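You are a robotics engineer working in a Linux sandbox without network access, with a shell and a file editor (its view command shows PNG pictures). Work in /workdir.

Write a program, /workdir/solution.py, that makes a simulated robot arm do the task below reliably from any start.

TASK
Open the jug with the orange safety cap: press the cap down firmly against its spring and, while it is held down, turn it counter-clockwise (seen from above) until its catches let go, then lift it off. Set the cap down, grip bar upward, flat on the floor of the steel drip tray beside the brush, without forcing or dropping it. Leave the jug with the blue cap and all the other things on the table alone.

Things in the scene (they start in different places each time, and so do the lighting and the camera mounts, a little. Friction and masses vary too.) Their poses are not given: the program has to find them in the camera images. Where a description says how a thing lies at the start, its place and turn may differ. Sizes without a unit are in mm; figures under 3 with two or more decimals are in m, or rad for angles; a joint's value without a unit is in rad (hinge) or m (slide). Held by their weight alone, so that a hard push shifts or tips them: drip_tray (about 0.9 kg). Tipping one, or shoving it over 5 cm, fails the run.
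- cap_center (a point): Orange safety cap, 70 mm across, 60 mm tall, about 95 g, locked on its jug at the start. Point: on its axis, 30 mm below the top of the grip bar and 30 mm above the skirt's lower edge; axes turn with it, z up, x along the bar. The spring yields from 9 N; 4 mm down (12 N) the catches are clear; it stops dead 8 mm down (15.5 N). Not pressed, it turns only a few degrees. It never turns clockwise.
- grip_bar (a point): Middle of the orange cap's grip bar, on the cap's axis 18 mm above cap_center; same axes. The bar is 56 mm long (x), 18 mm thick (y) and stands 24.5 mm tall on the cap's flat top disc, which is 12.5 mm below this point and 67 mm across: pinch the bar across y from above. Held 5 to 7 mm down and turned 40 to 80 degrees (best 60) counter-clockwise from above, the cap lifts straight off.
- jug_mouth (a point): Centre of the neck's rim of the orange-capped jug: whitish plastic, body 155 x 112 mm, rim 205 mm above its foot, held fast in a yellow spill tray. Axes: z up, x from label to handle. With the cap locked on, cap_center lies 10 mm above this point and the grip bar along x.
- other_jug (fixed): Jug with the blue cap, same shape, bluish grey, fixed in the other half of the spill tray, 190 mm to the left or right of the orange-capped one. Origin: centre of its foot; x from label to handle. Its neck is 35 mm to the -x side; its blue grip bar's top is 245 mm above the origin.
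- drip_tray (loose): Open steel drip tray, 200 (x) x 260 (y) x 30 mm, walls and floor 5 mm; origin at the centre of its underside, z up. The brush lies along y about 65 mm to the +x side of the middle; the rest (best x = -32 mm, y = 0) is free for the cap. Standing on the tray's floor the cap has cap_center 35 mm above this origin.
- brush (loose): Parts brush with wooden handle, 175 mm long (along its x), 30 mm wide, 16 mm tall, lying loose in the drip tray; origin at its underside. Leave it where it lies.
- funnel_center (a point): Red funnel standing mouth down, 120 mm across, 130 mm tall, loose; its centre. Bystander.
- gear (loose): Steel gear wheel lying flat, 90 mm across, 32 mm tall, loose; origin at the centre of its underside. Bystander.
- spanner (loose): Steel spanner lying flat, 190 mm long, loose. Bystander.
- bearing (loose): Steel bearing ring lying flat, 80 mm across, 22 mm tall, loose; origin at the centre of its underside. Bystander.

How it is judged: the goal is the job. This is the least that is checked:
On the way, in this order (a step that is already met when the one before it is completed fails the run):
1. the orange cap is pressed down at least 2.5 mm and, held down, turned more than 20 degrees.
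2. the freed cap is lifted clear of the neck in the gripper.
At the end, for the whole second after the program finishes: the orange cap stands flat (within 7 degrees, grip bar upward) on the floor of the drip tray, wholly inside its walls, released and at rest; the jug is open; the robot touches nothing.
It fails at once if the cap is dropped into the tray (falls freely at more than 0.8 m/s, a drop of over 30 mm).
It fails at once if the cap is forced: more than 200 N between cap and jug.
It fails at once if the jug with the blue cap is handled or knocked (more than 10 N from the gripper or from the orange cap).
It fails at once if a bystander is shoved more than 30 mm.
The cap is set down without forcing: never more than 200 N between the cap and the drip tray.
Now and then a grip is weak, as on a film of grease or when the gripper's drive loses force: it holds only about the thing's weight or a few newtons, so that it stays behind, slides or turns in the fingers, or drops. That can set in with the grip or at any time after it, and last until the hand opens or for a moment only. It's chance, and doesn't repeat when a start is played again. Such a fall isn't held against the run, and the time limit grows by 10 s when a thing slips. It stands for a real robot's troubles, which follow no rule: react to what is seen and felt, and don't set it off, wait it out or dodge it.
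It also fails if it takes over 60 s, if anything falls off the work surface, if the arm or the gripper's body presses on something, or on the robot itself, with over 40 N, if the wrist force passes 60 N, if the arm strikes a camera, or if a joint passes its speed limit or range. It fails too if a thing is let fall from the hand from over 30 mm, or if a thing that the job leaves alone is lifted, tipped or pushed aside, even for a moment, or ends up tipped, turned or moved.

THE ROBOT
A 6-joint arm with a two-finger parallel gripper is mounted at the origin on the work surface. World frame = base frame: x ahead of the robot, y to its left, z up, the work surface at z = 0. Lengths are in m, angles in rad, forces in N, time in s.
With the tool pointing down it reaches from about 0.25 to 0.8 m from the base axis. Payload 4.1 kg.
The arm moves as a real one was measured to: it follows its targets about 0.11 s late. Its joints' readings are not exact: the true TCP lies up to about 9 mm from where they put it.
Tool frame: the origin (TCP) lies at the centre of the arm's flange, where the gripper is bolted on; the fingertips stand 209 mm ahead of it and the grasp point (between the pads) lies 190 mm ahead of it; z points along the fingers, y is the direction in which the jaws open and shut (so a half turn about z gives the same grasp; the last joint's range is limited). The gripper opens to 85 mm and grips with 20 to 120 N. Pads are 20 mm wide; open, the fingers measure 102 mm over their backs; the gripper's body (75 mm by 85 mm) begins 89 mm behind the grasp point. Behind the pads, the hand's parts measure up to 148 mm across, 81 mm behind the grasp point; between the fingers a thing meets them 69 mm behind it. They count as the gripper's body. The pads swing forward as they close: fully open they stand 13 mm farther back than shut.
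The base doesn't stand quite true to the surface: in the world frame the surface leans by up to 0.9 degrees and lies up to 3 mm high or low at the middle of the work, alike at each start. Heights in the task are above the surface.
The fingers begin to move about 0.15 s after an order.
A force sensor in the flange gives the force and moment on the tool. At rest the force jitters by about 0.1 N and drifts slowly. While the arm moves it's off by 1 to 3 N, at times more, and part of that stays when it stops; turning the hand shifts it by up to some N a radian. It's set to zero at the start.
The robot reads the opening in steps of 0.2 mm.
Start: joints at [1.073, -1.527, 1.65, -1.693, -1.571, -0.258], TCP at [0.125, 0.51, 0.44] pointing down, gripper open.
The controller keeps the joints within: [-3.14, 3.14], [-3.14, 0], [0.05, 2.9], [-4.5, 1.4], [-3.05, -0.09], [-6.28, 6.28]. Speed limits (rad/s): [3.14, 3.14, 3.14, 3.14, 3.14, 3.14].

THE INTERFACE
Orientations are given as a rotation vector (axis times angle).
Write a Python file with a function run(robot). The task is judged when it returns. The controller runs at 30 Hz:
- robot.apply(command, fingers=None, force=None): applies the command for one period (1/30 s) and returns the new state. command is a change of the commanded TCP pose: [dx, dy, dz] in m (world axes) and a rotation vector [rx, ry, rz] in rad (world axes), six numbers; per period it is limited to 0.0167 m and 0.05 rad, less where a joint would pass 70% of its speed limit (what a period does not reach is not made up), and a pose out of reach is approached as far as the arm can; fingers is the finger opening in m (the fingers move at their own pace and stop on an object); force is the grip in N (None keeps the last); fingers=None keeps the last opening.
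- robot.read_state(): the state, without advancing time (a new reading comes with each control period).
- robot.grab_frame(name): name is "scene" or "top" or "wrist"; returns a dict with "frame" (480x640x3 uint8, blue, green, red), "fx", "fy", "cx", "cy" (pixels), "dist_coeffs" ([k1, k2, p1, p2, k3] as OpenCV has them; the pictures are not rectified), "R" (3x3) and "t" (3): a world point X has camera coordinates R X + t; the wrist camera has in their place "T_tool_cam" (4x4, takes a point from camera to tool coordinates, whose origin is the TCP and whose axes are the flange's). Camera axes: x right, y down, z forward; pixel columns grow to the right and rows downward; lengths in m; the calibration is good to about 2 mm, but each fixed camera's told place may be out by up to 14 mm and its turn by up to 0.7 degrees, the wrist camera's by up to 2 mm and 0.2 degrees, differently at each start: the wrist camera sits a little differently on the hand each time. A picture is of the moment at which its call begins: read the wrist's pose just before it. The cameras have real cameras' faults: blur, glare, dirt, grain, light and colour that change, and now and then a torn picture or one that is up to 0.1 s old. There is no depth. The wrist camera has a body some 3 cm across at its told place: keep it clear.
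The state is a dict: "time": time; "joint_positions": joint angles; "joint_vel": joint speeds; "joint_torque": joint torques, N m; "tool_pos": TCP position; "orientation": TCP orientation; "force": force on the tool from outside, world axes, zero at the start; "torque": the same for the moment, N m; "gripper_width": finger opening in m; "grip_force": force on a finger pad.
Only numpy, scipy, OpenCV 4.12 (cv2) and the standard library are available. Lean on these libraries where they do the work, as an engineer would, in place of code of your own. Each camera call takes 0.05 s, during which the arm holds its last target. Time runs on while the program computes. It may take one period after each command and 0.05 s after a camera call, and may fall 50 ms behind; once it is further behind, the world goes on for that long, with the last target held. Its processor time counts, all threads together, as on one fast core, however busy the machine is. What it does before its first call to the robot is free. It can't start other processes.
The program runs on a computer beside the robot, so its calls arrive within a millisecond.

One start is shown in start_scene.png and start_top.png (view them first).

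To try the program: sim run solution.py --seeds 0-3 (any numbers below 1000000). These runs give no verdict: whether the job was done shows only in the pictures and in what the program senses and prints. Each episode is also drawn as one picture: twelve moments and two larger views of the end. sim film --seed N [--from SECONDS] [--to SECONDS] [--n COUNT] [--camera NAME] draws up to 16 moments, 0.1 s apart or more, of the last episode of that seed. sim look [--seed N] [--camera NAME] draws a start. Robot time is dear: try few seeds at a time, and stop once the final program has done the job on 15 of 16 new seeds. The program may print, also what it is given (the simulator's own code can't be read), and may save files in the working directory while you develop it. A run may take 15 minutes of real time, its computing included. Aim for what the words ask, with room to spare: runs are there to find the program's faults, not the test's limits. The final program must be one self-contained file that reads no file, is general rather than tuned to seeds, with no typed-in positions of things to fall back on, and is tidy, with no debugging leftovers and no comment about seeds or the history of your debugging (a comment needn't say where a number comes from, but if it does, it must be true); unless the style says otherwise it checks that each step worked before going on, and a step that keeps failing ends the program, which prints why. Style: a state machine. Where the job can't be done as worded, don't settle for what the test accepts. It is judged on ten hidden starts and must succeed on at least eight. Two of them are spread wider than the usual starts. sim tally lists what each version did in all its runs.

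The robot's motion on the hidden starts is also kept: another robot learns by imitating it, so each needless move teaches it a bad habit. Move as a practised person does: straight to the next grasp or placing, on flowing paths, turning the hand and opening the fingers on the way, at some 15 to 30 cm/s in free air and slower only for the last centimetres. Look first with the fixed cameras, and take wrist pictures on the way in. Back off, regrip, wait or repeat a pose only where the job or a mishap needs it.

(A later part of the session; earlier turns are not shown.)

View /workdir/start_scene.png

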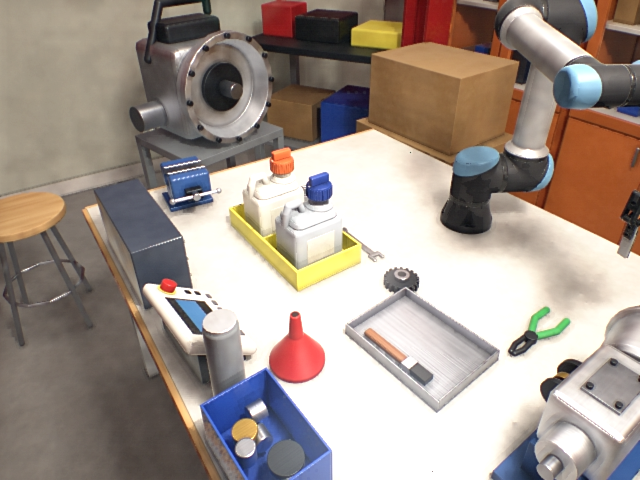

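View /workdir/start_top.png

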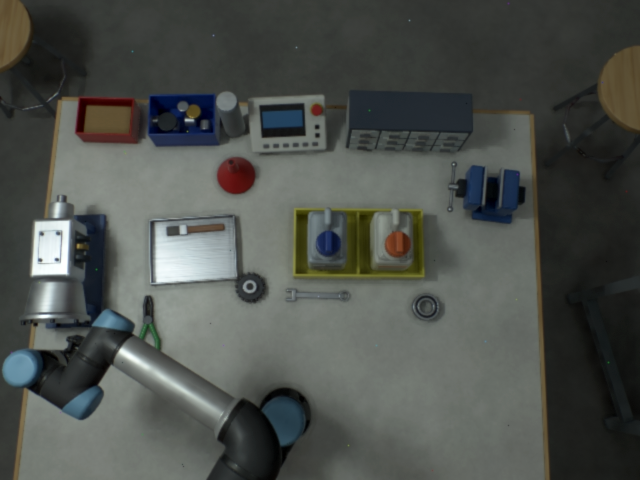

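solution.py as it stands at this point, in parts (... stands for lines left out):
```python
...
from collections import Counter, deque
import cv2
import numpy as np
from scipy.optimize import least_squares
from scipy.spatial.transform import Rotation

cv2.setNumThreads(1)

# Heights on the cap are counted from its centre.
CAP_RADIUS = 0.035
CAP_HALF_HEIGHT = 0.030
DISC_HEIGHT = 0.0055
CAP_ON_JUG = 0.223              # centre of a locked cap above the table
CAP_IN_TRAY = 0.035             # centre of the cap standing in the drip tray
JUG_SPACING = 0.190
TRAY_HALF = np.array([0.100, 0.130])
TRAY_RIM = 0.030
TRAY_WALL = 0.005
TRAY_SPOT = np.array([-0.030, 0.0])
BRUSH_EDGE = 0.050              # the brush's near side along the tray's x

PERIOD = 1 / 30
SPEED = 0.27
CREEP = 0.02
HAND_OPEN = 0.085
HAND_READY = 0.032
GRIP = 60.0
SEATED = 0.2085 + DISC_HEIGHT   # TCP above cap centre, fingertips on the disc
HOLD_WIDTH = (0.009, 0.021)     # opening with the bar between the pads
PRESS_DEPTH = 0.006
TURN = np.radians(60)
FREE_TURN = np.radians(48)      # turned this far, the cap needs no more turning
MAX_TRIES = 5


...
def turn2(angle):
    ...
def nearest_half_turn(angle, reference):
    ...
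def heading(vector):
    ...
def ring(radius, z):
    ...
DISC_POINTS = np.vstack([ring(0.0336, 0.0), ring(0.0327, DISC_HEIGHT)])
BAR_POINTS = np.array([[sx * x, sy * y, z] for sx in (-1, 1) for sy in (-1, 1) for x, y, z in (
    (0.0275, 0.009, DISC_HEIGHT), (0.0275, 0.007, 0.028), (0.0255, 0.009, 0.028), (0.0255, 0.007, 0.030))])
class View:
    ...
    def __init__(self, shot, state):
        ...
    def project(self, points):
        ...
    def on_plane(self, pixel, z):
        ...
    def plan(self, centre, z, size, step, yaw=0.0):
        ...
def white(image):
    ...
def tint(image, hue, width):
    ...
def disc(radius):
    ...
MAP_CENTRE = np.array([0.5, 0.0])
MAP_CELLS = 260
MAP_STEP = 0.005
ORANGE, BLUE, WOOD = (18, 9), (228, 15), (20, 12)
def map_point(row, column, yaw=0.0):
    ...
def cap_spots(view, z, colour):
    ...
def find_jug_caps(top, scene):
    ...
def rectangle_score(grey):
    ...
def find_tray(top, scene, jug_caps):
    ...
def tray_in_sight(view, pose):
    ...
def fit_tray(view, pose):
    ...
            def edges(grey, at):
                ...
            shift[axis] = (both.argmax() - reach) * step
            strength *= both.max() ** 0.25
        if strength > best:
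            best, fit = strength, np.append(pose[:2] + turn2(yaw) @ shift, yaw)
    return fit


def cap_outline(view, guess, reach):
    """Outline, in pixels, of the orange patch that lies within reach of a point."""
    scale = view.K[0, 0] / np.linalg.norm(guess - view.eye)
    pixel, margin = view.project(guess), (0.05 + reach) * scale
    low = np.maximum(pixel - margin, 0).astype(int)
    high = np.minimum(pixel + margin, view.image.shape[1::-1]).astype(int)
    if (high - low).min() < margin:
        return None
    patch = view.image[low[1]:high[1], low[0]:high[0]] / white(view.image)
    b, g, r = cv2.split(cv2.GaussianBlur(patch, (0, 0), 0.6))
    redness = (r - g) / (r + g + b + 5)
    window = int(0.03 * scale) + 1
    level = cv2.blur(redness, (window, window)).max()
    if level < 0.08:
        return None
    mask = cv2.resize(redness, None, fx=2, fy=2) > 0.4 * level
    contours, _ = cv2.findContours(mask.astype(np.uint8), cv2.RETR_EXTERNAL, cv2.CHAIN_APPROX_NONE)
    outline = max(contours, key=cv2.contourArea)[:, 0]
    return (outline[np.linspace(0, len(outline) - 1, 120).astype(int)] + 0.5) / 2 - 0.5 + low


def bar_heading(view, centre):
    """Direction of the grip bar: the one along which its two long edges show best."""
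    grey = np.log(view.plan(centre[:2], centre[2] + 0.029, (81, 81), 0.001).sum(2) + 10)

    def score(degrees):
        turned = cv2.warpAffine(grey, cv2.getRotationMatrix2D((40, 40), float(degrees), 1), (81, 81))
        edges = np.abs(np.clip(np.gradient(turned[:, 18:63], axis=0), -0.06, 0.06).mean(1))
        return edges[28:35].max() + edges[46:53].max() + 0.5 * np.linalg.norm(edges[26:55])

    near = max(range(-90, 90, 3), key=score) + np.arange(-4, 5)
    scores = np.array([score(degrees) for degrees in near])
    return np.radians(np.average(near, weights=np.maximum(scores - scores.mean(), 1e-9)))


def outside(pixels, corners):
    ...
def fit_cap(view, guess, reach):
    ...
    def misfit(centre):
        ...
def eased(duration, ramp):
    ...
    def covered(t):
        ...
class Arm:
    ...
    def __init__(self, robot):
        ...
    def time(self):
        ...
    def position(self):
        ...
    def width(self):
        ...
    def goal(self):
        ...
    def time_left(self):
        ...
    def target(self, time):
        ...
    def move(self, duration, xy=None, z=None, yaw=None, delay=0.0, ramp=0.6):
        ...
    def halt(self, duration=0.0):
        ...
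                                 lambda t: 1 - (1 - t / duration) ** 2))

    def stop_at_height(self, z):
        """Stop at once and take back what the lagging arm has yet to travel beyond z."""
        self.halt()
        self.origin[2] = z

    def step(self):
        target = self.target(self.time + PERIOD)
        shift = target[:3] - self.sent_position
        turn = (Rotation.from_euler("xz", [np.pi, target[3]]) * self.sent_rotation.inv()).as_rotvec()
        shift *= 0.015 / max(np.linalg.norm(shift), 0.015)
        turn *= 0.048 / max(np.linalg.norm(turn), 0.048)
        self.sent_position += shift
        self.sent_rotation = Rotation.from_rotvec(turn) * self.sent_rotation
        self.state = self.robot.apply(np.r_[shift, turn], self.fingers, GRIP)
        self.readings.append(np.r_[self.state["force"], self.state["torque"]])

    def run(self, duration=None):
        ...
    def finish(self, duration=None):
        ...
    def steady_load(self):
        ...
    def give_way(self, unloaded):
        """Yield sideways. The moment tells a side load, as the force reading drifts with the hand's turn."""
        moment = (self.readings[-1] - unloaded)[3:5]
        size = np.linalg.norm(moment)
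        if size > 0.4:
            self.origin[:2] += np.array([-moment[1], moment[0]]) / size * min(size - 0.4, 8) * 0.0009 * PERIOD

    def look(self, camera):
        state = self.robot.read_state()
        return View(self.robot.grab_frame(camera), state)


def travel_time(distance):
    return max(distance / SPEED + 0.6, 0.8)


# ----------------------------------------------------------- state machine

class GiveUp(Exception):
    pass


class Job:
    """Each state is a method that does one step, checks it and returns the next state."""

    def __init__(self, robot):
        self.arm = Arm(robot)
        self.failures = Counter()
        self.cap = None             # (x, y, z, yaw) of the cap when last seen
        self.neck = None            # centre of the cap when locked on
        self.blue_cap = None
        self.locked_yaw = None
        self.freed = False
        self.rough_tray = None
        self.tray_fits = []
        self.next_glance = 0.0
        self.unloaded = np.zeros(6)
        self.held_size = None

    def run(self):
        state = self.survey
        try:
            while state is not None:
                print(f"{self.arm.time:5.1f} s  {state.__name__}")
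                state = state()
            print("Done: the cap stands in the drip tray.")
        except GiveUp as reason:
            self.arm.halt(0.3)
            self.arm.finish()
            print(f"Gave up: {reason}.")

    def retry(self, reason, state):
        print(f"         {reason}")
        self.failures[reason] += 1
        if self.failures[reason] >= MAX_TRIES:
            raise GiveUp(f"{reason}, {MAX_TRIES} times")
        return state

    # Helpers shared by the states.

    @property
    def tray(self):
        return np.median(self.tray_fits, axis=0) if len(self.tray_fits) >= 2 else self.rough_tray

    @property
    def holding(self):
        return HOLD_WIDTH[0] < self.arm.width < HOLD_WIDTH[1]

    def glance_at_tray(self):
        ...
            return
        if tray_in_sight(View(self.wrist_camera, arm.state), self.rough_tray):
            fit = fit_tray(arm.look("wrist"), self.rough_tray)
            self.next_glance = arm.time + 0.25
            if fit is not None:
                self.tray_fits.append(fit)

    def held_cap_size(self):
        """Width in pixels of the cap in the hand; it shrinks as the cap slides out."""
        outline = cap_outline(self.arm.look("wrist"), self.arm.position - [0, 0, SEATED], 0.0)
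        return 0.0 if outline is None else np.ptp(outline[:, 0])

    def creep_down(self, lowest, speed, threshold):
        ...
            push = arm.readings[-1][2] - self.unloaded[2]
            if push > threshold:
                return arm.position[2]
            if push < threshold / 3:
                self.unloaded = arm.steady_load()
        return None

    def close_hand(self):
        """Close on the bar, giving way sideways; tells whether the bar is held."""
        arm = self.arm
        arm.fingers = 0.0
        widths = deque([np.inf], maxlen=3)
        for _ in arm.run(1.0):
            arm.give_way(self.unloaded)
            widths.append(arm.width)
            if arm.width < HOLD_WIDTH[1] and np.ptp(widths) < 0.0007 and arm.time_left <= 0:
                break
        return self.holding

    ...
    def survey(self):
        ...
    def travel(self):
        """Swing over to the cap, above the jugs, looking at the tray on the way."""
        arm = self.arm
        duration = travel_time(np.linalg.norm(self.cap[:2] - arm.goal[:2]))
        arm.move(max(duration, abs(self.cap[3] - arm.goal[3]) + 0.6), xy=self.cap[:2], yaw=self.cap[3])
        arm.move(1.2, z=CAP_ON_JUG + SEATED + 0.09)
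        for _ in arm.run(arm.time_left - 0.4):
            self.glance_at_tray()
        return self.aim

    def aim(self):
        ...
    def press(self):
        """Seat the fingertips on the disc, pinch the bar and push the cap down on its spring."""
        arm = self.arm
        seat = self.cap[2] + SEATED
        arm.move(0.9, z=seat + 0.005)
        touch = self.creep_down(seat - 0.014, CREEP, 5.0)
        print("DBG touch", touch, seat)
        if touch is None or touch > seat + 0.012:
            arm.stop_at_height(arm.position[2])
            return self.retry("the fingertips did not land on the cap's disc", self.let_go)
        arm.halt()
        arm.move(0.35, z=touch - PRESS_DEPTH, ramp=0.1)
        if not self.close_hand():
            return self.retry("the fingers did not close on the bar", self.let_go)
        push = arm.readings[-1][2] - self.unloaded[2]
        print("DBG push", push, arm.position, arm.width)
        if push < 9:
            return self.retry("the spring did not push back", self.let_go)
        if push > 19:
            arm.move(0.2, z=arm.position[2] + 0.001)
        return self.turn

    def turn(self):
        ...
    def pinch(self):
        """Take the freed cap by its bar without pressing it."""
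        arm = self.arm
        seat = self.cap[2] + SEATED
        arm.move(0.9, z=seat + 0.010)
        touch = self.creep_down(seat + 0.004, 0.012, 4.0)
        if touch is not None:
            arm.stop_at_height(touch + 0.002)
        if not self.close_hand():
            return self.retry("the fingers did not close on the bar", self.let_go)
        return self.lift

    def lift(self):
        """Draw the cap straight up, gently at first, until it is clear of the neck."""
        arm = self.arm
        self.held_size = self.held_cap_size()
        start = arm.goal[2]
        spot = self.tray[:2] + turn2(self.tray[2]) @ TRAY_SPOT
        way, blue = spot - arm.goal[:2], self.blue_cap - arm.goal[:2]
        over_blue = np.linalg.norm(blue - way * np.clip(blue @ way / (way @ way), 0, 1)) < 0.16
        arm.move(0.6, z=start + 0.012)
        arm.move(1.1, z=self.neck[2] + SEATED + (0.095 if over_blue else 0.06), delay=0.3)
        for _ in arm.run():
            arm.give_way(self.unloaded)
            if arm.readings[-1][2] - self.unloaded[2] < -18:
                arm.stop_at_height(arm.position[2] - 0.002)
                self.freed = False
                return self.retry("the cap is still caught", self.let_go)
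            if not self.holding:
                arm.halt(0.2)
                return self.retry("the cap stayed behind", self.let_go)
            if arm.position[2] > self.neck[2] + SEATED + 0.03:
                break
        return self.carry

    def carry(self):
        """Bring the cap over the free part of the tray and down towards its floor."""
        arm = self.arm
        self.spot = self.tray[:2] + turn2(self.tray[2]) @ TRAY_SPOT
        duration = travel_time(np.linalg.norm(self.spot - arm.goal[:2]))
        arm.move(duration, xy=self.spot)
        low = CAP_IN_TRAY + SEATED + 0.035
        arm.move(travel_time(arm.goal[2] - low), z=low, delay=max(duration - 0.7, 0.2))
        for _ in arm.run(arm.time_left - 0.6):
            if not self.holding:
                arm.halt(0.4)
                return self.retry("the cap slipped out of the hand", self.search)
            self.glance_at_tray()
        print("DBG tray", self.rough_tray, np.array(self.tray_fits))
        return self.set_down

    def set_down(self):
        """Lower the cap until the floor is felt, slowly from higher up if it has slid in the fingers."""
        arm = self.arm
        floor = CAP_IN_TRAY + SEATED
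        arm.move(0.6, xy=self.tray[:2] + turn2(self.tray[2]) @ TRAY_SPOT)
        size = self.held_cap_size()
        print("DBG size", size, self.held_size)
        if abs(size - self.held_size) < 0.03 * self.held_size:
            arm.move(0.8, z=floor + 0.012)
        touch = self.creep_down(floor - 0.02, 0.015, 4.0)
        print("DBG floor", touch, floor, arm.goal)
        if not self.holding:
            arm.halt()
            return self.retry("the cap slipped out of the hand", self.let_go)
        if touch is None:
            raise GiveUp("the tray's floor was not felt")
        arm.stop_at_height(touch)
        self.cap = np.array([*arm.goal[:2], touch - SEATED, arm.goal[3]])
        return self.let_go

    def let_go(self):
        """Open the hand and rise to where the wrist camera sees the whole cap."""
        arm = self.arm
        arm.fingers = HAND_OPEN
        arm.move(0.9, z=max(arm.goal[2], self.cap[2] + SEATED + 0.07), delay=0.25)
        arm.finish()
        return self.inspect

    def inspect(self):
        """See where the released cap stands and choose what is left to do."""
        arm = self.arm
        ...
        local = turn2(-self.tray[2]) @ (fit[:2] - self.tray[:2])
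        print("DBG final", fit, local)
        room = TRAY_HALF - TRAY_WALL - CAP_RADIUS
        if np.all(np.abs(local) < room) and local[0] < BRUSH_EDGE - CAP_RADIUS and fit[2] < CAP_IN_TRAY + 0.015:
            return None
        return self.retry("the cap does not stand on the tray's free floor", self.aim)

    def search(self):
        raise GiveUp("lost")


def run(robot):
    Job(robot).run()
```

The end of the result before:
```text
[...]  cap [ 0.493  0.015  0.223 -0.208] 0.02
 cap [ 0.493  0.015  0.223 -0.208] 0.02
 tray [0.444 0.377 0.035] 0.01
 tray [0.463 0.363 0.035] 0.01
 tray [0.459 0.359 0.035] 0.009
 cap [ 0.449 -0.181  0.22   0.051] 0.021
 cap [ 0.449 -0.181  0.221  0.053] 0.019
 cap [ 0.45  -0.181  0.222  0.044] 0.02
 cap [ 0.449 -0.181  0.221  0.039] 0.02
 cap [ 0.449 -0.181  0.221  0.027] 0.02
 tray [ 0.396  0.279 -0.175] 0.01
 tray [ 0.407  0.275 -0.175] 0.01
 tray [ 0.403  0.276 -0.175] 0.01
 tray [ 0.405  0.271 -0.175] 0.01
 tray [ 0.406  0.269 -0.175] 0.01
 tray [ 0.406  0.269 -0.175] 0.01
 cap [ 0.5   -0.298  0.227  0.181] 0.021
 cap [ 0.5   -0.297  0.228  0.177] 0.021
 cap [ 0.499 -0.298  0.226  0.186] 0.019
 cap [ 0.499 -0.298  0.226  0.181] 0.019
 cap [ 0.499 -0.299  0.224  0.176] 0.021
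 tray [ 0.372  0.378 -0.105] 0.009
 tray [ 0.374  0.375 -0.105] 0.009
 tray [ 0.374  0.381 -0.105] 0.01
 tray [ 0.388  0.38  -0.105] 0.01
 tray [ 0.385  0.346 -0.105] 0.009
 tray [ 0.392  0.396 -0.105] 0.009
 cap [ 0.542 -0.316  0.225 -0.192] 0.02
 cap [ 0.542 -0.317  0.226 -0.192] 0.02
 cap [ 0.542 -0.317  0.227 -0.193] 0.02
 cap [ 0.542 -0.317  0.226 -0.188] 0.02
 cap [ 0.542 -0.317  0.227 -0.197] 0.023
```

```bash
cd /workdir; cat solution.py dbg.py > dev.py; sim run dev.py --seeds 0-3
```

```text
seed 0: ran (13.94 s, 0.09 s of it while the program computed)
  peaks (forces smoothed over 0.04 s; joint_speed as a share of its limit): {'wrist_N': 13.74, 'joint_speed': 0.32}
  printed:
      0.0 s  survey
      0.2 s  travel
      2.8 s  aim
    DBG [ 0.4937  0.0158  0.2253 -0.236 ] [0.4665 0.0544 0.527 ]
    DBG [ 0.4935  0.0153  0.2235 -0.2393] [0.4868 0.0269 0.5268]
    DBG [ 0.4929  0.0155  0.2228 -0.2129] [0.495  0.015  0.5226]
    DBG [ 0.4927  0.0155  0.222  -0.2112] [0.494  0.0154 0.5134]
    DBG [ 0.4929  0.0152  0.2227 -0.208 ] [0.4935 0.0155 0.4977]
      3.6 s  press
    DBG touch 0.43626296206803983 0.43669399824947364
    DBG push 12.813391747245936 [0.4928 0.0155 0.4319] 0.014395999999999999
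      5.1 s  turn
    DBG turned [-3.9086  3.788  13.1348 -1.1433  0.1249 -0.1072] 0.014395999999999999 [0.4928 0.0152 0.4303 0.836 ]
      6.5 s  lift
      7.5 s  carry
    DBG tray [ 0.3682  0.3326 -0.1745] [[ 0.3539  0.3561 -0.1222]
     [ 0.3613  0.3512 -0.1222]
     [ 0.3631  0.3489 -0.1222]
     [ 0.3735  0.3517 -0.1222]
     [ 0.3752  0.3494 -0.1222]]
      9.6 s  set_down
    DBG size 90.5 89.5
    DBG floor 0.24776212327601416 0.249 [0.3333 0.3548 0.229  0.836 ]
     11.3 s  let_go
     12.4 s  inspect
    DBG final [0.3344 0.3561 0.0367 0.8336] [-0.029   0.0014]
    Done: the cap stands in the drip tray.
    /workdir/data/r_215822300.pkl
seed 1: ran (15.44 s, 0.09 s of it while the program computed)
  peaks (forces smoothed over 0.04 s; joint_speed as a share of its limit): {'wrist_N': 13.96, 'joint_speed': 0.33}
  printed:
      0.0 s  survey
      0.2 s  travel
      3.7 s  aim
    DBG [ 0.4999 -0.2956  0.2292  0.1538] [ 0.4627 -0.2335  0.5271]
    DBG [ 0.4996 -0.2978  0.227   0.1649] [ 0.4783 -0.2677  0.5266]
    DBG [ 0.4986 -0.2982  0.2232  0.1851] [ 0.491  -0.2861  0.5215]
    DBG [ 0.4981 -0.2983  0.2223  0.1816] [ 0.4985 -0.2948  0.5112]
    DBG [ 0.4979 -0.2985  0.2221  0.1826] [ 0.4996 -0.2972  0.4955]
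      4.6 s  press
    DBG touch 0.4392887471002547 0.43626743147974467
    DBG push 12.045920649704374 [ 0.498  -0.2985  0.4352] 0.014395999999999999
      5.9 s  turn
    DBG turned [ 6.7681 -5.5751 12.6298 -1.8965 -0.3715 -0.0934] 0.014395999999999999 [ 0.498  -0.2993  0.4333  1.2298]
      7.3 s  lift
      8.1 s  carry
    DBG tray [ 0.402   0.2709 -0.1745] [[ 0.3985  0.2794 -0.1745]
     [ 0.408   0.2757 -0.1745]
     [ 0.404   0.2764 -0.1745]
     [ 0.4066  0.2678 -0.1745]
     [ 0.4237  0.267  -0.1745]]
     11.2 s  set_down
    DBG size 107.5 110.0
    DBG floor 0.248795526518434 0.249 [0.377  0.2809 0.229  1.2298]
     12.8 s  let_go
     13.9 s  inspect
    DBG final [0.3771 0.2828 0.0347 1.2278] [-0.0303  0.0019]
    Done: the cap stands in the drip tray.
    /workdir/data/r_215825213.pkl
seed 2: ran (16.35 s)
  peaks (forces smoothed over 0.04 s; joint_speed as a share of its limit): {'wrist_N': 13.41, 'joint_speed': 0.32}
  printed:
      0.0 s  survey
      0.1 s  travel
      3.8 s  aim
    DBG [ 0.5431 -0.3159  0.231  -0.2084] [ 0.5309 -0.2753  0.5271]
    DBG [ 0.5419 -0.3164  0.2266 -0.2106] [ 0.5454 -0.3039  0.5268]
    DBG [ 0.5418 -0.3166  0.2259 -0.1913] [ 0.5478 -0.316   0.5225]
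    DBG [ 0.5419 -0.3167  0.2267 -0.1963] [ 0.5436 -0.3161  0.5135]
    DBG [ 0.5417 -0.3168  0.2264 -0.1919] [ 0.5423 -0.3163  0.4978]
      4.7 s  press
    DBG touch 0.4400265482598992 0.44039987263278646
    DBG push 12.053428489410434 [ 0.5417 -0.3166  0.4359] 0.014395999999999999
      6.2 s  turn
    DBG turned [ 2.2027 -1.7067 12.5764 -0.7085 -0.0002 -0.1053] 0.014395999999999999 [ 0.5416 -0.3171  0.434   0.8553]
      7.6 s  lift
      8.5 s  carry
    DBG tray [ 0.3844  0.3663 -0.1047] [[ 0.3723  0.3779 -0.1047]
     [ 0.3739  0.3737 -0.1047]
     [ 0.3747  0.3817 -0.1047]
     [ 0.3886  0.3802 -0.1047]
     [ 0.3867  0.3422 -0.1047]]
     12.0 s  set_down
    DBG size 89.0 90.0
    DBG floor 0.247831798642515 0.249 [0.3449 0.3811 0.229  0.8553]
     13.7 s  let_go
     14.8 s  inspect
    DBG final [0.3454 0.3811 0.0359 0.87  ] [-0.0295  0.0001]
    Done: the cap stands in the drip tray.
    /workdir/data/r_215825595.pkl
seed 3: ran (14.42 s, 0.09 s of it while the program computed)
  peaks (forces smoothed over 0.04 s; joint_speed as a share of its limit): {'wrist_N': 13.26, 'joint_speed': 0.32}
  printed:
      0.0 s  survey
      0.2 s  travel
      3.3 s  aim
    DBG None [ 0.425  -0.1475  0.5271]
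    DBG [ 0.45   -0.1807  0.2225  0.0383] [ 0.4416 -0.1844  0.5266]
    DBG [ 0.4496 -0.1808  0.2216  0.0516] [ 0.4472 -0.1962  0.5213]
    DBG [ 0.4497 -0.1809  0.2221  0.0456] [ 0.4487 -0.19    0.5111]
    DBG [ 0.4501 -0.1807  0.2232  0.0484] [ 0.4498 -0.1814  0.4955]
      4.2 s  press
    DBG touch 0.43761143902046196 0.4361291610877431
    DBG push 12.921615652486395 [ 0.4497 -0.181   0.4334] 0.014395999999999999
      5.6 s  turn
    DBG turned [ 0.2667  0.0122 13.0604 -0.4937 -0.2713 -0.1604] 0.014395999999999999 [ 0.4496 -0.1814  0.4316  1.0956]
      7.0 s  lift
      7.9 s  carry
    DBG tray [0.4678 0.3582 0.0349] [[0.4444 0.3748 0.0349]
     [0.4488 0.3629 0.0349]
     [0.4582 0.3813 0.0349]
     [0.4559 0.3538 0.0349]
     [0.4636 0.3641 0.0349]]
     10.8 s  set_down
    DBG size 89.0 115.0
    DBG floor 0.359759175722392 0.249 [0.426  0.363  0.229  1.0956]
     10.9 s  let_go
     12.1 s  inspect
             the cap is not where it was let go
     12.7 s  search
    Gave up: lost.
    /workdir/data/r_215822437.pkl
seed 0 drawn, picture: /workdir/pics/film_24_0.png
seed 1 drawn, picture: /workdir/pics/film_24_1.png
seed 2 drawn, picture: /workdir/pics/film_24_2.png
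seed 3 drawn, picture: /workdir/pics/film_24_3.png
4 run
```

```bash
cd /workdir; cat > lg.py <<'E'
import pickle,sys,numpy as np
np.set_printoptions(precision=2,suppress=True,linewidth=170)
d=pickle.load(open(sys.argv[1],'rb')); a,b=float(sys.argv[2]),float(sys.argv[3]); k=int(sys.argv[4]) if len(sys.argv)>4 else 1
for s,c,f in [l for l in d['log'] if a<=l[0]['time']<=b][::k]: print('%.2f'%s['time'],s['tool_pos']*1e3,c[:3]*1e3,s['force'],s['torque'],'%.1f %.0f'%(s['gripper_width']*1e3,s['grip_force']))
E
python3 lg.py data/r_215822437.pkl 9.8 11.4; echo;python3 lg.py data/r_215822300.pkl 9.3 11.7 2
cat > m5.py <<'E'
import pickle,glob,cv2,numpy as np
from solution import *
rows=[]
for f in sorted(glob.glob('data/r_*'))[-4:]:
    d=pickle.load(open(f,'rb')); w=[p for p in d['pics'] if p[0]=='wrist' and p[2]['gripper_width']<.02]; r=[]
    for p in (w[0],w[-1]):
        v=View(p[1],p[2]); o=cap_outline(v,p[2]['tool_pos']-[0,0,SEATED],0)
        c=p[1]['frame'][180:340,260:420].astype(float); c=np.clip(c*240/np.percentile(c,99),0,255).astype(np.uint8)
        c=cv2.resize(c,(480,480),interpolation=cv2.INTER_CUBIC)
        for q in o: cv2.circle(c,tuple(((q-[260,180]+.5)*3).astype(int)),1,(0,255,0),-1)
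        r.append(c)
    rows.append(np.vstack(r))
cv2.imwrite('m.png',np.hstack(rows))
E
python3 m5.py
```

View /workdir/m.png

View /workdir/pics/film_24_3.png

```text
9.81 [427.58 220.84 531.11] [-0.58 10.48  0.  ] [ 0.48 -3.27 -2.11] [-0.4  -0.05  0.  ] 14.4 60
9.84 [427.1  231.4  531.18] [-0.5   8.98  0.  ] [ 0.24 -1.54 -1.87] [-0.04 -0.04 -0.  ] 14.4 60
9.88 [426.53 242.09 531.22] [-0.5   9.   -0.01] [ 0.43 -0.72 -1.2 ] [ 0.08 -0.04 -0.01] 14.4 60
9.91 [425.95 252.28 531.21] [-0.5   8.98 -0.11] [ 0.33 -0.48 -1.09] [ 0.07 -0.01 -0.01] 14.4 60
9.94 [425.39 261.99 531.15] [-0.5   8.98 -0.34] [ 0.34 -0.97 -0.98] [ 0.04 -0.02  0.  ] 14.4 60
9.97 [424.84 271.38 531.06] [-0.5  9.  -0.7] [ 0.3  -0.84 -2.59] [ 0.02 -0.01 -0.01] 14.4 60
10.06 [423.62 291.14 530.27] [-0.82 14.73 -2.73] [-0.3   0.55 -2.5 ] [ 0.13  0.04 -0.  ] 14.4 60
10.09 [423.25 297.34 529.69] [-0.8  14.46 -3.89] [ 0.57 -4.23 -0.87] [-0.54 -0.02  0.  ] 14.4 60
10.12 [422.84 305.96 528.42] [-0.45  8.15 -3.67] [ 0.27 -2.36 -0.21] [-0.33 -0.06  0.  ] 14.4 60
10.16 [422.36 315.97 526.14] [-0.38  6.92 -4.27] [ 0.81 -0.41 -0.96] [ 0.09 -0.03 -0.01] 14.4 60
10.19 [421.83 325.52 523.01] [-0.35  6.23 -5.05] [ 0.06  0.82 -1.14] [ 0.18 -0.02 -0.  ] 14.4 60
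10.22 [421.34 334.05 519.21] [-0.31  5.5  -5.84] [ 0.61 -0.16 -0.42] [ 0.18 -0.01 -0.01] 14.4 60
10.26 [420.89 341.56 514.75] [-0.26  4.71 -6.55] [ 0.48 -0.78 -0.32] [ 0.15 -0.01 -0.01] 14.4 60
10.29 [420.49 348.11 509.57] [-0.22  3.93 -7.21] [ 0.56 -0.65 -0.13] [ 0.15 -0.02 -0.01] 14.4 60
10.32 [420.15 353.78 503.79] [-0.18  3.18 -7.81] [-0.57 -0.41 -0.79] [ 0.14 -0.01 -0.  ] 14.4 60
10.36 [419.87 358.63 497.31] [-0.14  2.44 -8.27] [-0.14 -0.49 -0.95] [ 0.13 -0.02  0.  ] 14.4 60
10.39 [419.65 362.67 490.18] [-0.1   1.78 -8.63] [ 0.28  1.09 -1.06] [ 0.12 -0.02 -0.  ] 14.4 60
10.43 [419.46 365.96 482.52] [-0.07  1.21 -8.9 ] [-0.89 -0.56 -1.12] [ 0.12 -0.01  0.  ] 14.4 60
10.46 [419.33 368.53 474.39] [-0.04  0.72 -8.98] [-1.29 -0.68 -0.94] [ 0.11 -0.01 -0.01] 14.4 60
10.49 [419.23 370.47 465.9 ] [-0.02  0.36 -8.99] [-1.03 -0.03 -0.16] [ 0.11 -0.02 -0.  ] 14.4 60
10.53 [419.17 371.83 457.17] [-0.01  0.12 -9.02] [-0.08  0.11 -1.61] [ 0.08 -0.01 -0.02] 14.4 60
10.56 [419.13 372.74 448.3 ] [-0.    0.01 -8.99] [-0.13  0.44 -1.21] [ 0.06 -0.01 -0.01] 14.4 60
10.59 [419.09 373.29 439.4 ] [ 0.    0.   -8.99] [-0.02 -0.69 -1.6 ] [ 0.02 -0.02 -0.02] 14.4 60
10.62 [419.09 373.58 430.41] [ 0.    0.   -9.02] [ 0.13 -1.5  -2.65] [ 0.01 -0.02 -0.02] 14.4 60
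10.66 [419.09 373.74 421.44] [ 0.    0.   -8.99] [ 0.32 -0.54 -1.63] [ 0.01 -0.03 -0.  ] 14.4 60
10.69 [419.09 373.82 412.45] [ 0.    0.   -8.99] [ 0.12 -0.83 -1.23] [-0.01 -0.01 -0.  ] 14.4 60
10.72 [419.09 373.86 403.47] [ 0.    0.   -9.02] [ 0.75 -0.59 -2.16] [-0.   -0.02 -0.  ] 14.4 60
10.76 [419.09 373.88 394.47] [ 0.    0.   -8.99] [-0.26  0.01 -2.26] [-0.01 -0.01  0.01] 14.4 60
10.79 [419.1  373.89 385.48] [ 0.    0.   -8.98] [-0.29 -0.08 -1.69] [-0.01 -0.02 -0.01] 14.4 60
10.88 [418.93 373.78 365.62] [  0.08  -0.13 -15.  ] [-0.42 -1.25 -4.27] [-0.08  0.1  -0.01] 14.4 60
10.91 [419.03 373.79 359.76] [  0.24  -0.36 -14.8 ] [-0.26 -0.7   2.59] [-0.01  0.01 -0.01] 14.4 60
10.94 [419.27 373.79 351.73] [-0.  0. 15.] [ 1.3   0.29 -0.26] [ 0.15 -0.24 -0.01] 14.4 60
10.97 [419.1  373.51 344.51] [-0.  0. 15.] [  0.74  -0.79 -11.33] [-0.01 -0.03  0.  ] 14.4 60
11.01 [418.93 373.25 343.8 ] [-0.    0.    1.36] [  0.06  -1.3  -10.04] [-0.12  0.16 -0.01] 14.4 60
11.04 [419.09 373.25 348.34] [0. 0. 0.] [-0.53 -0.96 -1.45] [-0.03  0.01 -0.  ] 14.4 60
11.07 [419.28 373.34 353.29] [0. 0. 0.] [ 0.72  0.04 -0.56] [ 0.01 -0.08 -0.01] 16.0 37
11.11 [419.3  373.36 356.55] [0. 0. 0.] [ 0.21 -0.64  0.87] [ 0.01 -0.03  0.  ] 20.5 0
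11.14 [419.26 373.34 358.27] [0. 0. 0.] [ 0.41 -0.98 -0.36] [-0.02 -0.02 -0.01] 25.5 0
11.18 [419.21 373.31 359.1 ] [0. 0. 0.] [ 0.08 -0.62 -0.66] [-0.02 -0.01 -0.  ] 30.4 0
11.21 [419.17 373.28 359.49] [0.   0.   0.08] [ 0.35 -0.67 -0.72] [-0.01 -0.   -0.01] 35.4 0
11.24 [419.16 373.27 359.66] [0.   0.   0.28] [-0.1  -0.77 -0.9 ] [-0.02 -0.    0.  ] 40.4 0
11.28 [419.15 373.26 359.79] [0.   0.   0.61] [-0.08 -0.71 -1.33] [-0.02  0.01 -0.  ] 45.3 0
11.31 [419.14 373.26 359.99] [0.   0.   1.05] [ 0.16 -0.83 -1.66] [-0.03 -0.01 -0.01] 50.5 0
11.34 [419.13 373.25 360.41] [0.   0.   1.57] [ 0.18 -0.58 -1.45] [-0.02 -0.   -0.01] 55.5 0
11.38 [419.13 373.25 361.14] [0.   0.   2.15] [ 0.12 -0.36 -1.33] [-0.02 -0.01 -0.  ] 60.4 0

9.32 [338.16 345.04 455.41] [-0.75  1.59 -8.68] [ 3.95 -0.79 -0.41] [ 0.06 -0.1  -0.02] 14.4 61
9.39 [335.74 350.24 439.56] [-0.3   0.63 -8.98] [ 2.4  -1.09  0.02] [ 0.04 -0.08 -0.01] 14.4 61
9.46 [334.39 353.17 422.31] [-0.05  0.1  -8.99] [ 3.72 -1.95 -0.09] [ 0.01 -0.11 -0.01] 14.4 61
9.53 [333.8  354.45 404.49] [ 0.    0.   -9.02] [ 3.79 -1.24 -0.92] [-0.02 -0.13 -0.02] 14.4 61
9.59 [333.63 354.86 386.54] [ 0.    0.   -8.99] [ 4.79 -1.86 -0.33] [-0.04 -0.15 -0.02] 14.4 61
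9.71 [333.49 354.92 360.89] [  0.   0. -15.] [ 3.11 -1.86  2.33] [-0.08 -0.1  -0.01] 14.4 61
9.78 [333.7  355.08 342.3 ] [ 0.    0.   -7.38] [ 4.25 -1.76 -1.58] [-0.06 -0.19 -0.02] 14.4 61
9.84 [333.53 354.95 323.32] [ 0.    0.   -6.39] [ 3.63 -1.58 -1.33] [-0.06 -0.14 -0.03] 14.4 61
9.91 [333.47 354.91 308.24] [ 0.    0.   -5.32] [ 3.65 -1.26 -1.54] [-0.05 -0.16 -0.03] 14.4 61
9.97 [333.41 354.87 295.81] [ 0.    0.   -4.23] [ 2.76 -1.55 -1.54] [-0.06 -0.13 -0.01] 14.4 61
10.04 [333.37 354.84 285.65] [ 0.    0.   -3.15] [ 3.71 -0.93 -1.49] [-0.04 -0.15 -0.02] 14.4 61
10.11 [333.34 354.81 277.68] [ 0.    0.   -2.22] [ 3.56 -1.52 -0.91] [-0.05 -0.13 -0.02] 14.4 61
10.18 [333.3  354.8  271.73] [ 0.    0.   -1.56] [ 3.91 -1.93 -1.7 ] [-0.07 -0.15 -0.02] 14.4 61
10.24 [333.29 354.8  267.47] [ 0.    0.   -1.17] [ 3.52 -1.25 -0.75] [-0.04 -0.15 -0.03] 14.4 61
10.31 [333.28 354.79 264.45] [ 0.    0.   -0.84] [ 3.83 -2.13 -0.85] [-0.07 -0.14 -0.02] 14.4 61
10.38 [333.29 354.8  262.19] [ 0.    0.   -0.61] [ 3.71 -1.58 -0.85] [-0.05 -0.13 -0.02] 14.4 61
10.44 [333.3  354.79 260.53] [ 0.    0.   -0.51] [ 3.62 -1.04 -0.93] [-0.04 -0.14 -0.02] 14.4 61
10.51 [333.29 354.8  259.28] [ 0.   0.  -0.5] [ 3.67 -1.23 -0.79] [-0.04 -0.14 -0.02] 14.4 61
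10.57 [333.3  354.8  258.23] [ 0.   0.  -0.5] [ 3.5  -1.66 -0.6 ] [-0.05 -0.14 -0.02] 14.4 61
10.64 [333.28 354.8  257.2 ] [ 0.   0.  -0.5] [ 3.97 -2.3  -0.69] [-0.06 -0.15 -0.02] 14.4 61
10.71 [333.29 354.8  256.21] [ 0.   0.  -0.5] [ 3.85 -1.85 -0.4 ] [-0.06 -0.14 -0.03] 14.4 61
10.78 [333.29 354.81 255.2 ] [ 0.   0.  -0.5] [ 3.38 -1.65 -0.35] [-0.05 -0.13 -0.01] 14.4 61
10.84 [333.3  354.8  254.21] [ 0.   0.  -0.5] [ 3.7  -1.56 -0.37] [-0.06 -0.14 -0.03] 14.4 61
10.91 [333.29 354.8  253.21] [ 0.   0.  -0.5] [ 4.19 -1.51 -0.74] [-0.06 -0.15 -0.03] 14.4 61
10.97 [333.29 354.8  252.2 ] [ 0.   0.  -0.5] [ 4.   -1.87 -1.1 ] [-0.04 -0.15 -0.02] 14.4 61
11.04 [333.29 354.8  251.21] [ 0.   0.  -0.5] [ 3.83 -1.8  -0.98] [-0.07 -0.15 -0.02] 14.4 61
11.11 [333.3  354.8  250.21] [ 0.   0.  -0.5] [ 3.26 -2.06 -1.36] [-0.08 -0.13 -0.02] 14.4 61
11.18 [333.3  354.81 249.21] [ 0.   0.  -0.5] [ 3.11 -1.94 -1.37] [-0.07 -0.14 -0.01] 14.4 61
11.24 [333.29 354.8  248.21] [ 0.   0.  -0.5] [ 3.33 -1.86 -1.5 ] [-0.07 -0.13 -0.01] 14.4 61
11.31 [333.37 354.88 247.62] [0.   0.   1.51] [-0.46 -3.48 16.15] [-0.7   0.68 -0.04] 14.4 64
11.38 [333.41 354.89 247.79] [0. 0. 0.] [ 3.9  -1.85  2.28] [-0.01 -0.49 -0.01] 14.4 62
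11.44 [333.38 354.85 247.85] [0. 0. 0.] [ 3.32 -1.96 -1.24] [-0.07 -0.12 -0.01] 16.0 37
11.51 [333.31 354.82 247.77] [0. 0. 0.] [ 3.43 -1.73 -0.68] [-0.06 -0.13 -0.02] 25.5 0
11.57 [333.31 354.81 247.76] [0.   0.   0.08] [ 3.41 -1.72 -0.35] [-0.05 -0.13 -0.03] 35.4 0
11.64 [333.3  354.81 247.84] [0.   0.   0.61] [ 3.14 -1.82 -0.2 ] [-0.06 -0.12 -0.02] 45.3 0
```

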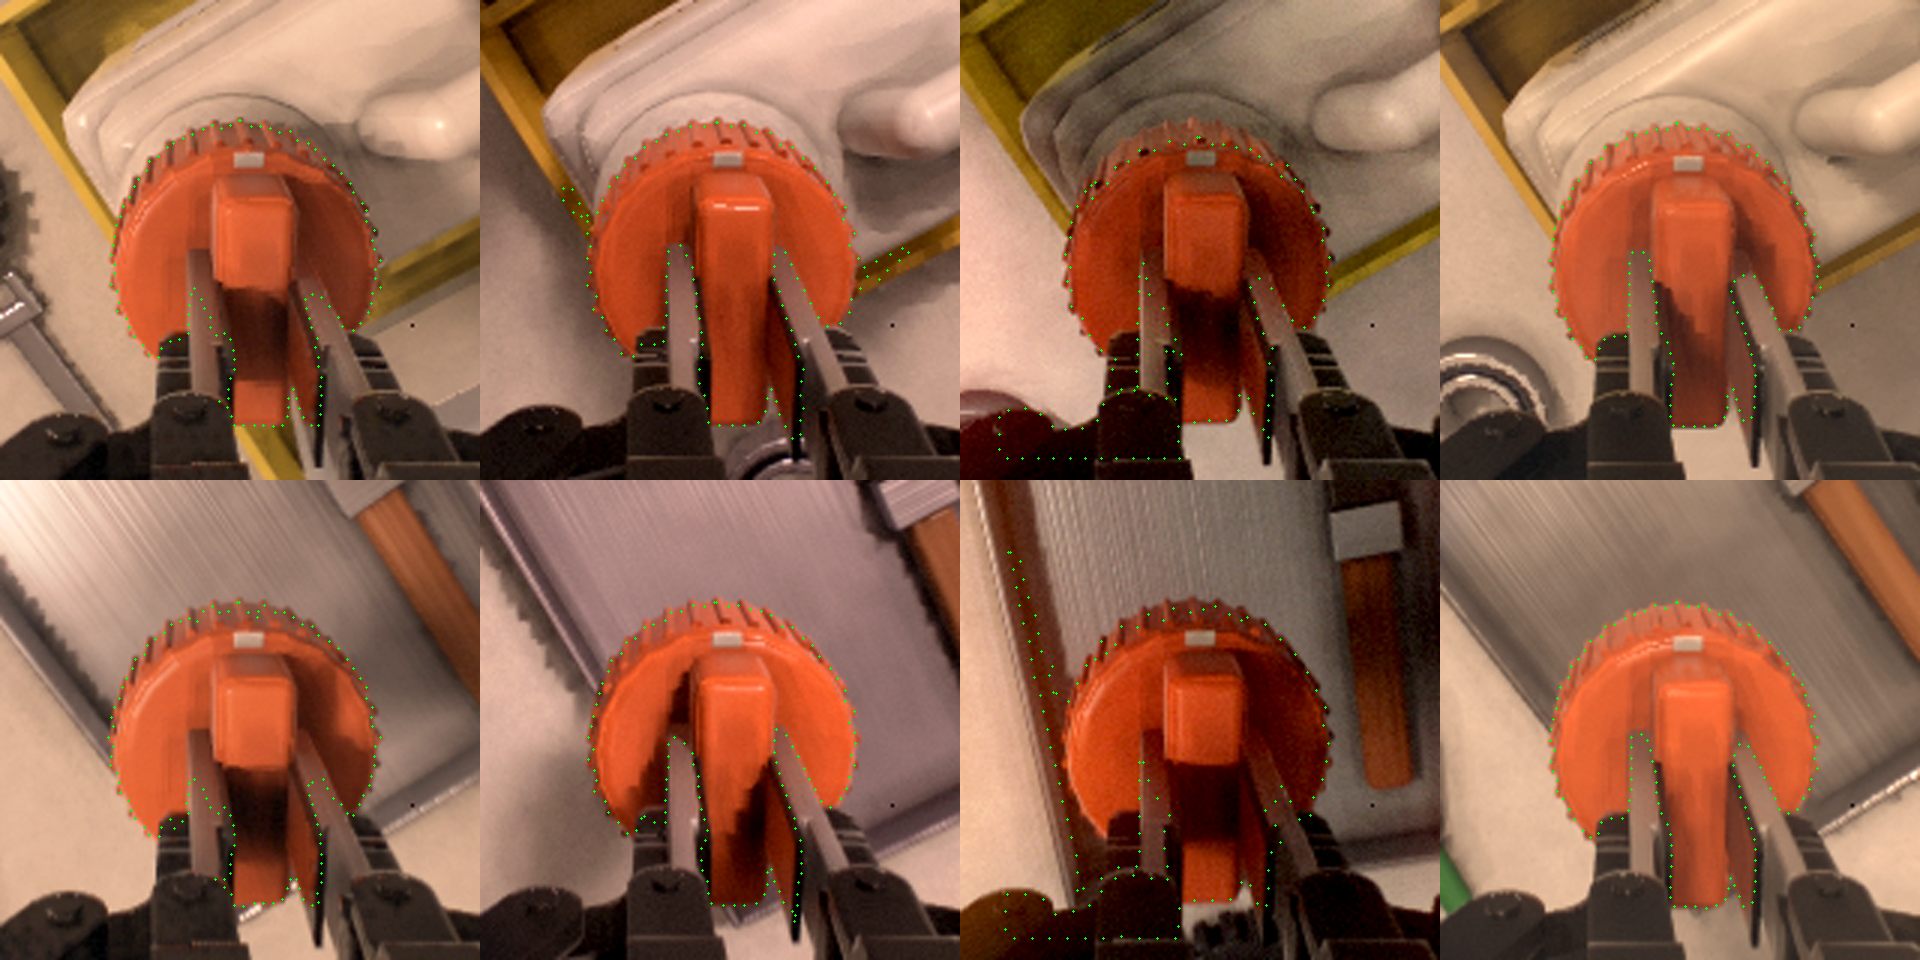

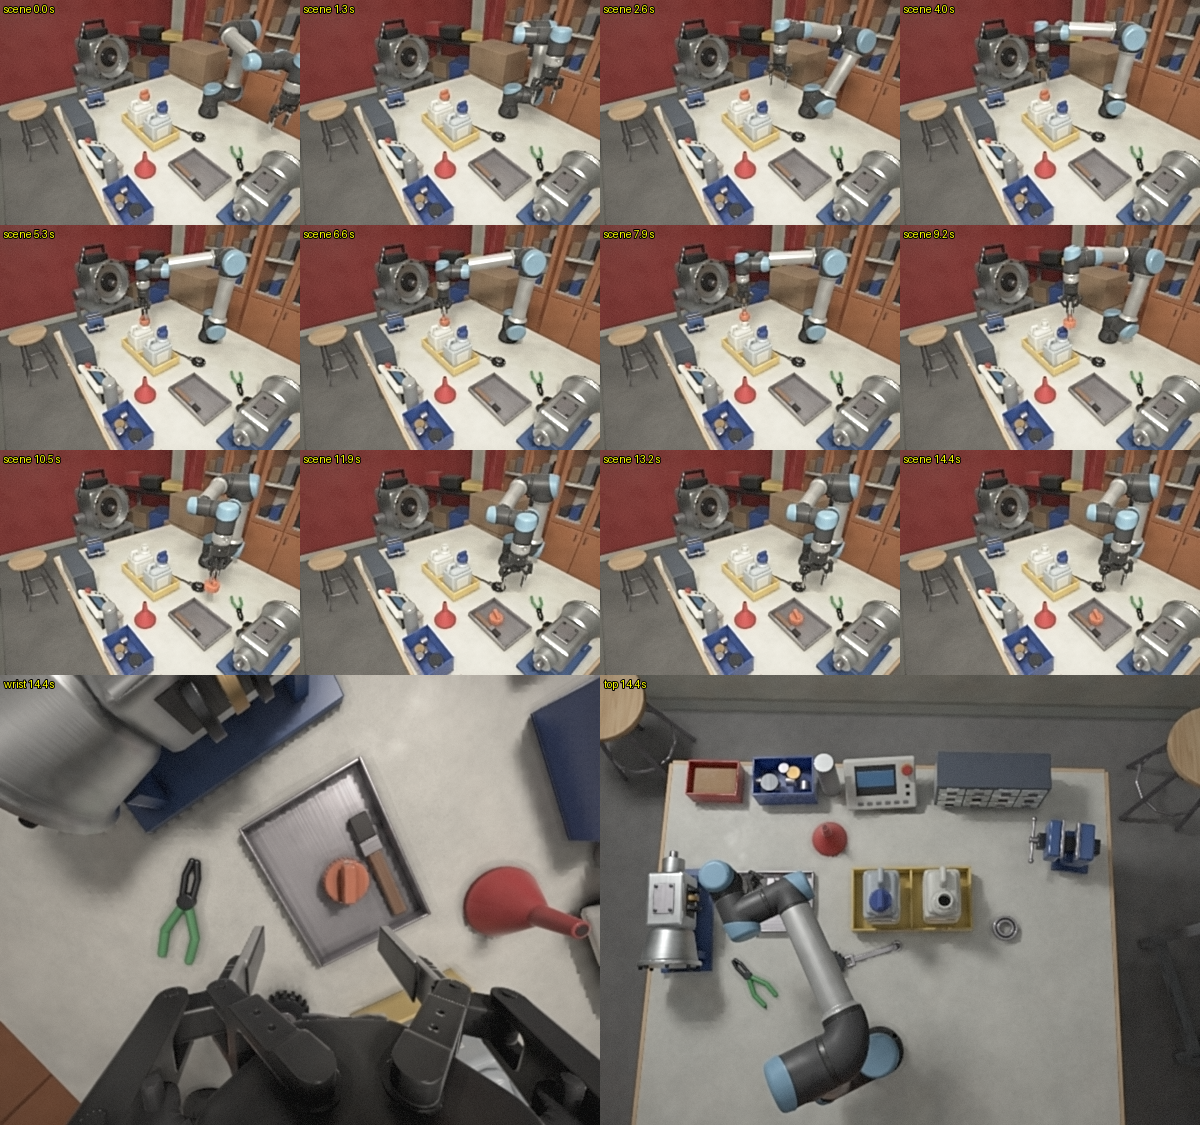

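```bash
cd /workdir; cat > ed1.py <<'E'
s=open('solution.py').read()
def rep(a,b):
    global s
    assert s.count(a)==1,(s.count(a),a); s=s.replace(a,b)
def between(a,b,new):
    global s
    i=s.index(a); j=s.index(b,i); s=s[:i]+new+s[j:]
between('def cap_outline','def bar_heading','''def redness(image):
    b, g, r = cv2.split(cv2.GaussianBlur(image, (0, 0), 0.6))
    return (r - g) / (r + g + b + 5)


def cap_outline(view, guess, reach):
    """Outline, in pixels, of the orange patch that lies within reach of a point."""
    scale = view.K[0, 0] / ((guess - view.eye) @ view.R[2])
    pixel, margin = view.project(guess), (0.05 + reach) * scale
    low = np.maximum(pixel - margin, 0).astype(int)
    high = np.minimum(pixel + margin, view.image.shape[1::-1]).astype(int)
    if (high - low).min() < max(margin, 10):
        return None
    patch = view.image[low[1]:high[1], low[0]:high[0]] / white(view.image)
    red, bright = (cv2.resize(layer, None, fx=2, fy=2) for layer in (redness(patch), patch[..., 2] - patch[..., 1]))
    window = (int(0.08 * scale) + 1,) * 2
    core = cv2.minMaxLoc(cv2.blur(np.maximum(red, 0) * bright, window))[3]
    level, brightness = (cv2.blur(layer, window)[core[::-1]] for layer in (red, bright))
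    if level < 0.08:
        return None
    # Steel and shadows take on a dim red near the cap: these are cut off by brightness and width.
    mask = ((red > 0.42 * level) & (bright > 0.14 * brightness)).astype(np.uint8)
    mask = cv2.morphologyEx(mask, cv2.MORPH_OPEN, disc(max(int(0.006 * scale), 1)))
    contours, _ = cv2.findContours(mask, cv2.RETR_EXTERNAL, cv2.CHAIN_APPROX_NONE)
    if not contours:
        return None
    outline = max(contours, key=lambda contour: cv2.pointPolygonTest(contour, core, True))[:, 0]
    return (outline[np.linspace(0, len(outline) - 1, 120).astype(int)] + 0.5) / 2 - 0.5 + low


def slide_in_hand(view, tcp, yaw):
    """How far the held cap hangs below the fingertips, from its disc's apparent width."""
    z, step = tcp[2] - SEATED + DISC_HEIGHT, 0.0005
    strip = view.plan(tcp[:2] + turn2(yaw) @ [0.002, 0], z, (28, 161), step, yaw) / white(view.image)
    slope = np.gradient(cv2.GaussianBlur(redness(strip), (0, 0), 1.5).mean(1))
    width = (132 + slope[132:].argmin() - slope[:29].argmax()) * step
    return (view.eye[2] - z) * (DISC_WIDTH / width - 1)


def find_loose_cap(views):
    """Where a fallen cap lies: the place and height at which most cameras see an orange spot."""
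    best, place = 0.45, None
    for z in np.arange(0.03, 0.25, 0.025):
        spots = [cap_spots(view, z, ORANGE) for view in views]
        score = sum(spot + cv2.dilate(spot, disc(4)) for spot in spots) * (1 - z / 2)
        _, peak, _, (column, row) = cv2.minMaxLoc(score)
        if peak > best:
            best, place = peak, np.append(map_point(row, column), z)
    return place


''')
rep("DISC_HEIGHT = 0.0055\n","DISC_HEIGHT = 0.0055\nDISC_WIDTH = 0.0665\n")
rep('''    def step(self):
        target = self.target(self.time + PERIOD)''','''    def step(self, lead=0.0):
        target = self.target(self.time + PERIOD + lead)''')
rep('''    def look(self, camera):
''','''    def look(self, camera):
        """Take a picture. The target stands still meanwhile, so a moving arm is first led ahead."""
        if self.time_left > 0:
            self.step(lead=0.025)
''')
between('    def held_cap_size','    def close_hand','''    def creep_down(self, highest, lowest, speed, threshold):
        """Let the descent run on slowly to a touch expected between two heights; returns its height or None.

        Higher up the arm is fast and the reading rough, so only a hard knock stops it there.
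        """
        arm = self.arm
        duration = max(arm.goal[2] - lowest, 0) / speed + 0.3
        arm.move(duration, z=lowest, delay=max(arm.time_left - 0.3, 0), ramp=0.3)
        self.unloaded = arm.steady_load()
        for _ in arm.run():
            push = arm.readings[-1][2] - self.unloaded[2]
            if push > (threshold if arm.position[2] < highest else 10):
                return arm.position[2]
            if push < threshold / 3:
                self.unloaded = arm.steady_load()
        return None

''')
rep("self.creep_down(seat - 0.014, CREEP, 5.0)","self.creep_down(seat + 0.012, seat - 0.014, 0.02, 5.0)")
rep("CREEP = 0.02\n","")
rep("self.creep_down(seat + 0.004, 0.012, 4.0)","self.creep_down(seat + 0.012, seat + 0.004, 0.012, 4.0)")
rep("        self.held_size = self.held_cap_size()\n","")
rep("        self.held_size = None\n","")
rep('''        self.spot = self.tray[:2] + turn2(self.tray[2]) @ TRAY_SPOT
''','')
rep('''        spot = self.tray[:2] + turn2(self.tray[2]) @ TRAY_SPOT
        way, blue = spot -''','''        way, blue = self.spot -''')
rep('''    @property
    def holding''','''    @property
    def spot(self):
        return self.tray[:2] + turn2(self.tray[2]) @ TRAY_SPOT

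    @property
    def holding''')
rep("for _ in arm.run(arm.time_left - 0.6):\n            if not","for _ in arm.run(arm.time_left - 0.4):\n            if not")
between('    def set_down','    def let_go','''    def set_down(self):
        """Lower the cap until the floor is felt, slowing earlier if it has slid in the fingers."""
        arm = self.arm
        floor = CAP_IN_TRAY + SEATED
        arm.move(0.6, xy=self.spot)
        slide = slide_in_hand(arm.look("wrist"), arm.position, arm.goal[3])
        print("DBG slide", slide)
        arm.move(0.7, z=min(arm.goal[2], floor + 0.009 + max(slide, 0)))
        touch = self.creep_down(floor + 0.04, floor - 0.02, 0.013, 4.0)
        print("DBG floor", touch, floor, arm.goal)
        if not self.holding:
            arm.halt(0.2)
            return self.retry("the cap slipped out of the hand", self.search)
        if touch is None:
            raise GiveUp("the tray's floor was not felt")
        arm.stop_at_height(touch - 0.0004)
        arm.finish(5 * PERIOD)
        print("DBG rest", arm.readings[-1][2] - self.unloaded[2])
        if arm.readings[-1][2] - self.unloaded[2] < 1.5:
            return self.retry("the cap does not rest on anything yet", self.set_down)
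        if touch > floor + 0.04:
            raise GiveUp("something is in the way above the tray")
        self.cap = np.array([*arm.goal[:2], CAP_IN_TRAY, arm.goal[3]])
        return self.let_go

''')
between('    def search','def run(robot)','''    def search(self):
        """Find a cap that has fallen, once it has come to rest."""
        arm = self.arm
        arm.fingers = HAND_OPEN
        arm.move(max(travel_time(TRAVEL_HEIGHT - arm.goal[2]), 0.9), z=TRAVEL_HEIGHT)
        arm.finish()
        place = find_loose_cap([arm.look(camera) for camera in ("wrist", "top", "scene")])
        print("DBG loose", place)
        if place is None:
            return self.retry("the fallen cap was not found", self.search)
        self.cap = np.append(place, arm.goal[3])
        return self.travel


''')
rep("z=CAP_ON_JUG + SEATED + 0.09","z=TRAVEL_HEIGHT")
rep("HOLD_WIDTH =","TRAVEL_HEIGHT = CAP_ON_JUG + SEATED + 0.09\nHOLD_WIDTH =")
open('solution.py','w').write(s)
E
python3 ed1.py; cat > t7.py <<'E'
import pickle,glob,time,sys
from solution import *
np.set_printoptions(precision=1,suppress=True)
for f in sorted(glob.glob('data/r_*'))[-int(sys.argv[1]):]:
    d=pickle.load(open(f,'rb')); print(f)
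    for p in d['pics']:
        if p[0]!='wrist': continue
        v=View(p[1],p[2]); st=p[2]; yaw=heading(Rotation.from_rotvec(st['orientation']).apply([1,0,0]))
        if st['gripper_width']<.02: print('  slide %.1f'%(1e3*slide_in_hand(v,st['tool_pos'],yaw)))
        elif st['time']>2.7:
            t=time.process_time();x=fit_cap(v,np.r_[st['tool_pos'][:2],.223 if st['tool_pos'][2]>.45 else .035],.04); print('  ',None if x is None else x*[1e3,1e3,1e3,57.3],round(time.process_time()-t,3))
E
python3 t7.py 4
```

```text
data/r_215822300.pkl
   [493.3  15.5 224.  -13.5] 0.021
   [493.4  15.3 223.5 -12.8] 0.016
   [493.   15.5 223.2 -12.2] 0.016
   [492.6  15.5 222.1 -12.1] 0.017
   [492.7  15.3 222.7 -11.9] 0.018
  slide 4.4
  slide 2.9
   [334.3 355.8  35.8  47.7] 0.016
   [334.6 356.3  37.   47.5] 0.017
data/r_215822437.pkl
   None 0.02
   None 0.021
   [ 450.1 -180.8  223.     2.3] 0.016
   [ 449.7 -180.8  222.3    2.9] 0.016
   [ 449.9 -180.8  222.7    2.7] 0.02
   [ 450.5 -180.6  224.1    2.7] 0.021
  slide 4.3
  slide 4.4
  slide 5.8
  slide 4.3
   [468.9 357.6  46.1  67. ] 0.02
   [469.1 357.6  45.9  66.5] 0.018
   [469.1 357.6  45.8  66.4] 0.018
   [469.2 357.3  45.   67.1] 0.017
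   [469.2 357.4  45.3  67. ] 0.017
data/r_215825213.pkl
   None 0.023
   None 0.024
   [ 499.6 -297.8  226.8    9.8] 0.017
   [ 498.9 -297.9  224.3   10.7] 0.018
   [ 498.2 -298.2  222.5   10.5] 0.017
   [ 498.  -298.5  222.5   10.2] 0.017
  slide 8.9
  slide 1.4
  slide -4.2
   [377.  283.   35.4  70.3] 0.015
   [377.  283.1  35.4  70.3] 0.015
data/r_215825595.pkl
   None 0.005
   [ 542.7 -316.1  229.5  -11.9] 0.016
   [ 541.5 -316.5  225.4  -11.9] 0.016
   [ 541.6 -316.6  225.5  -11.2] 0.016
   [ 541.8 -316.7  226.3  -11.3] 0.016
   [ 541.3 -316.8  225.2  -11.2] 0.019
  slide 4.3
  slide 4.4
   [345.2 380.9  34.8  49.9] 0.015
   [345.3 380.9  35.   49.8] 0.017
```

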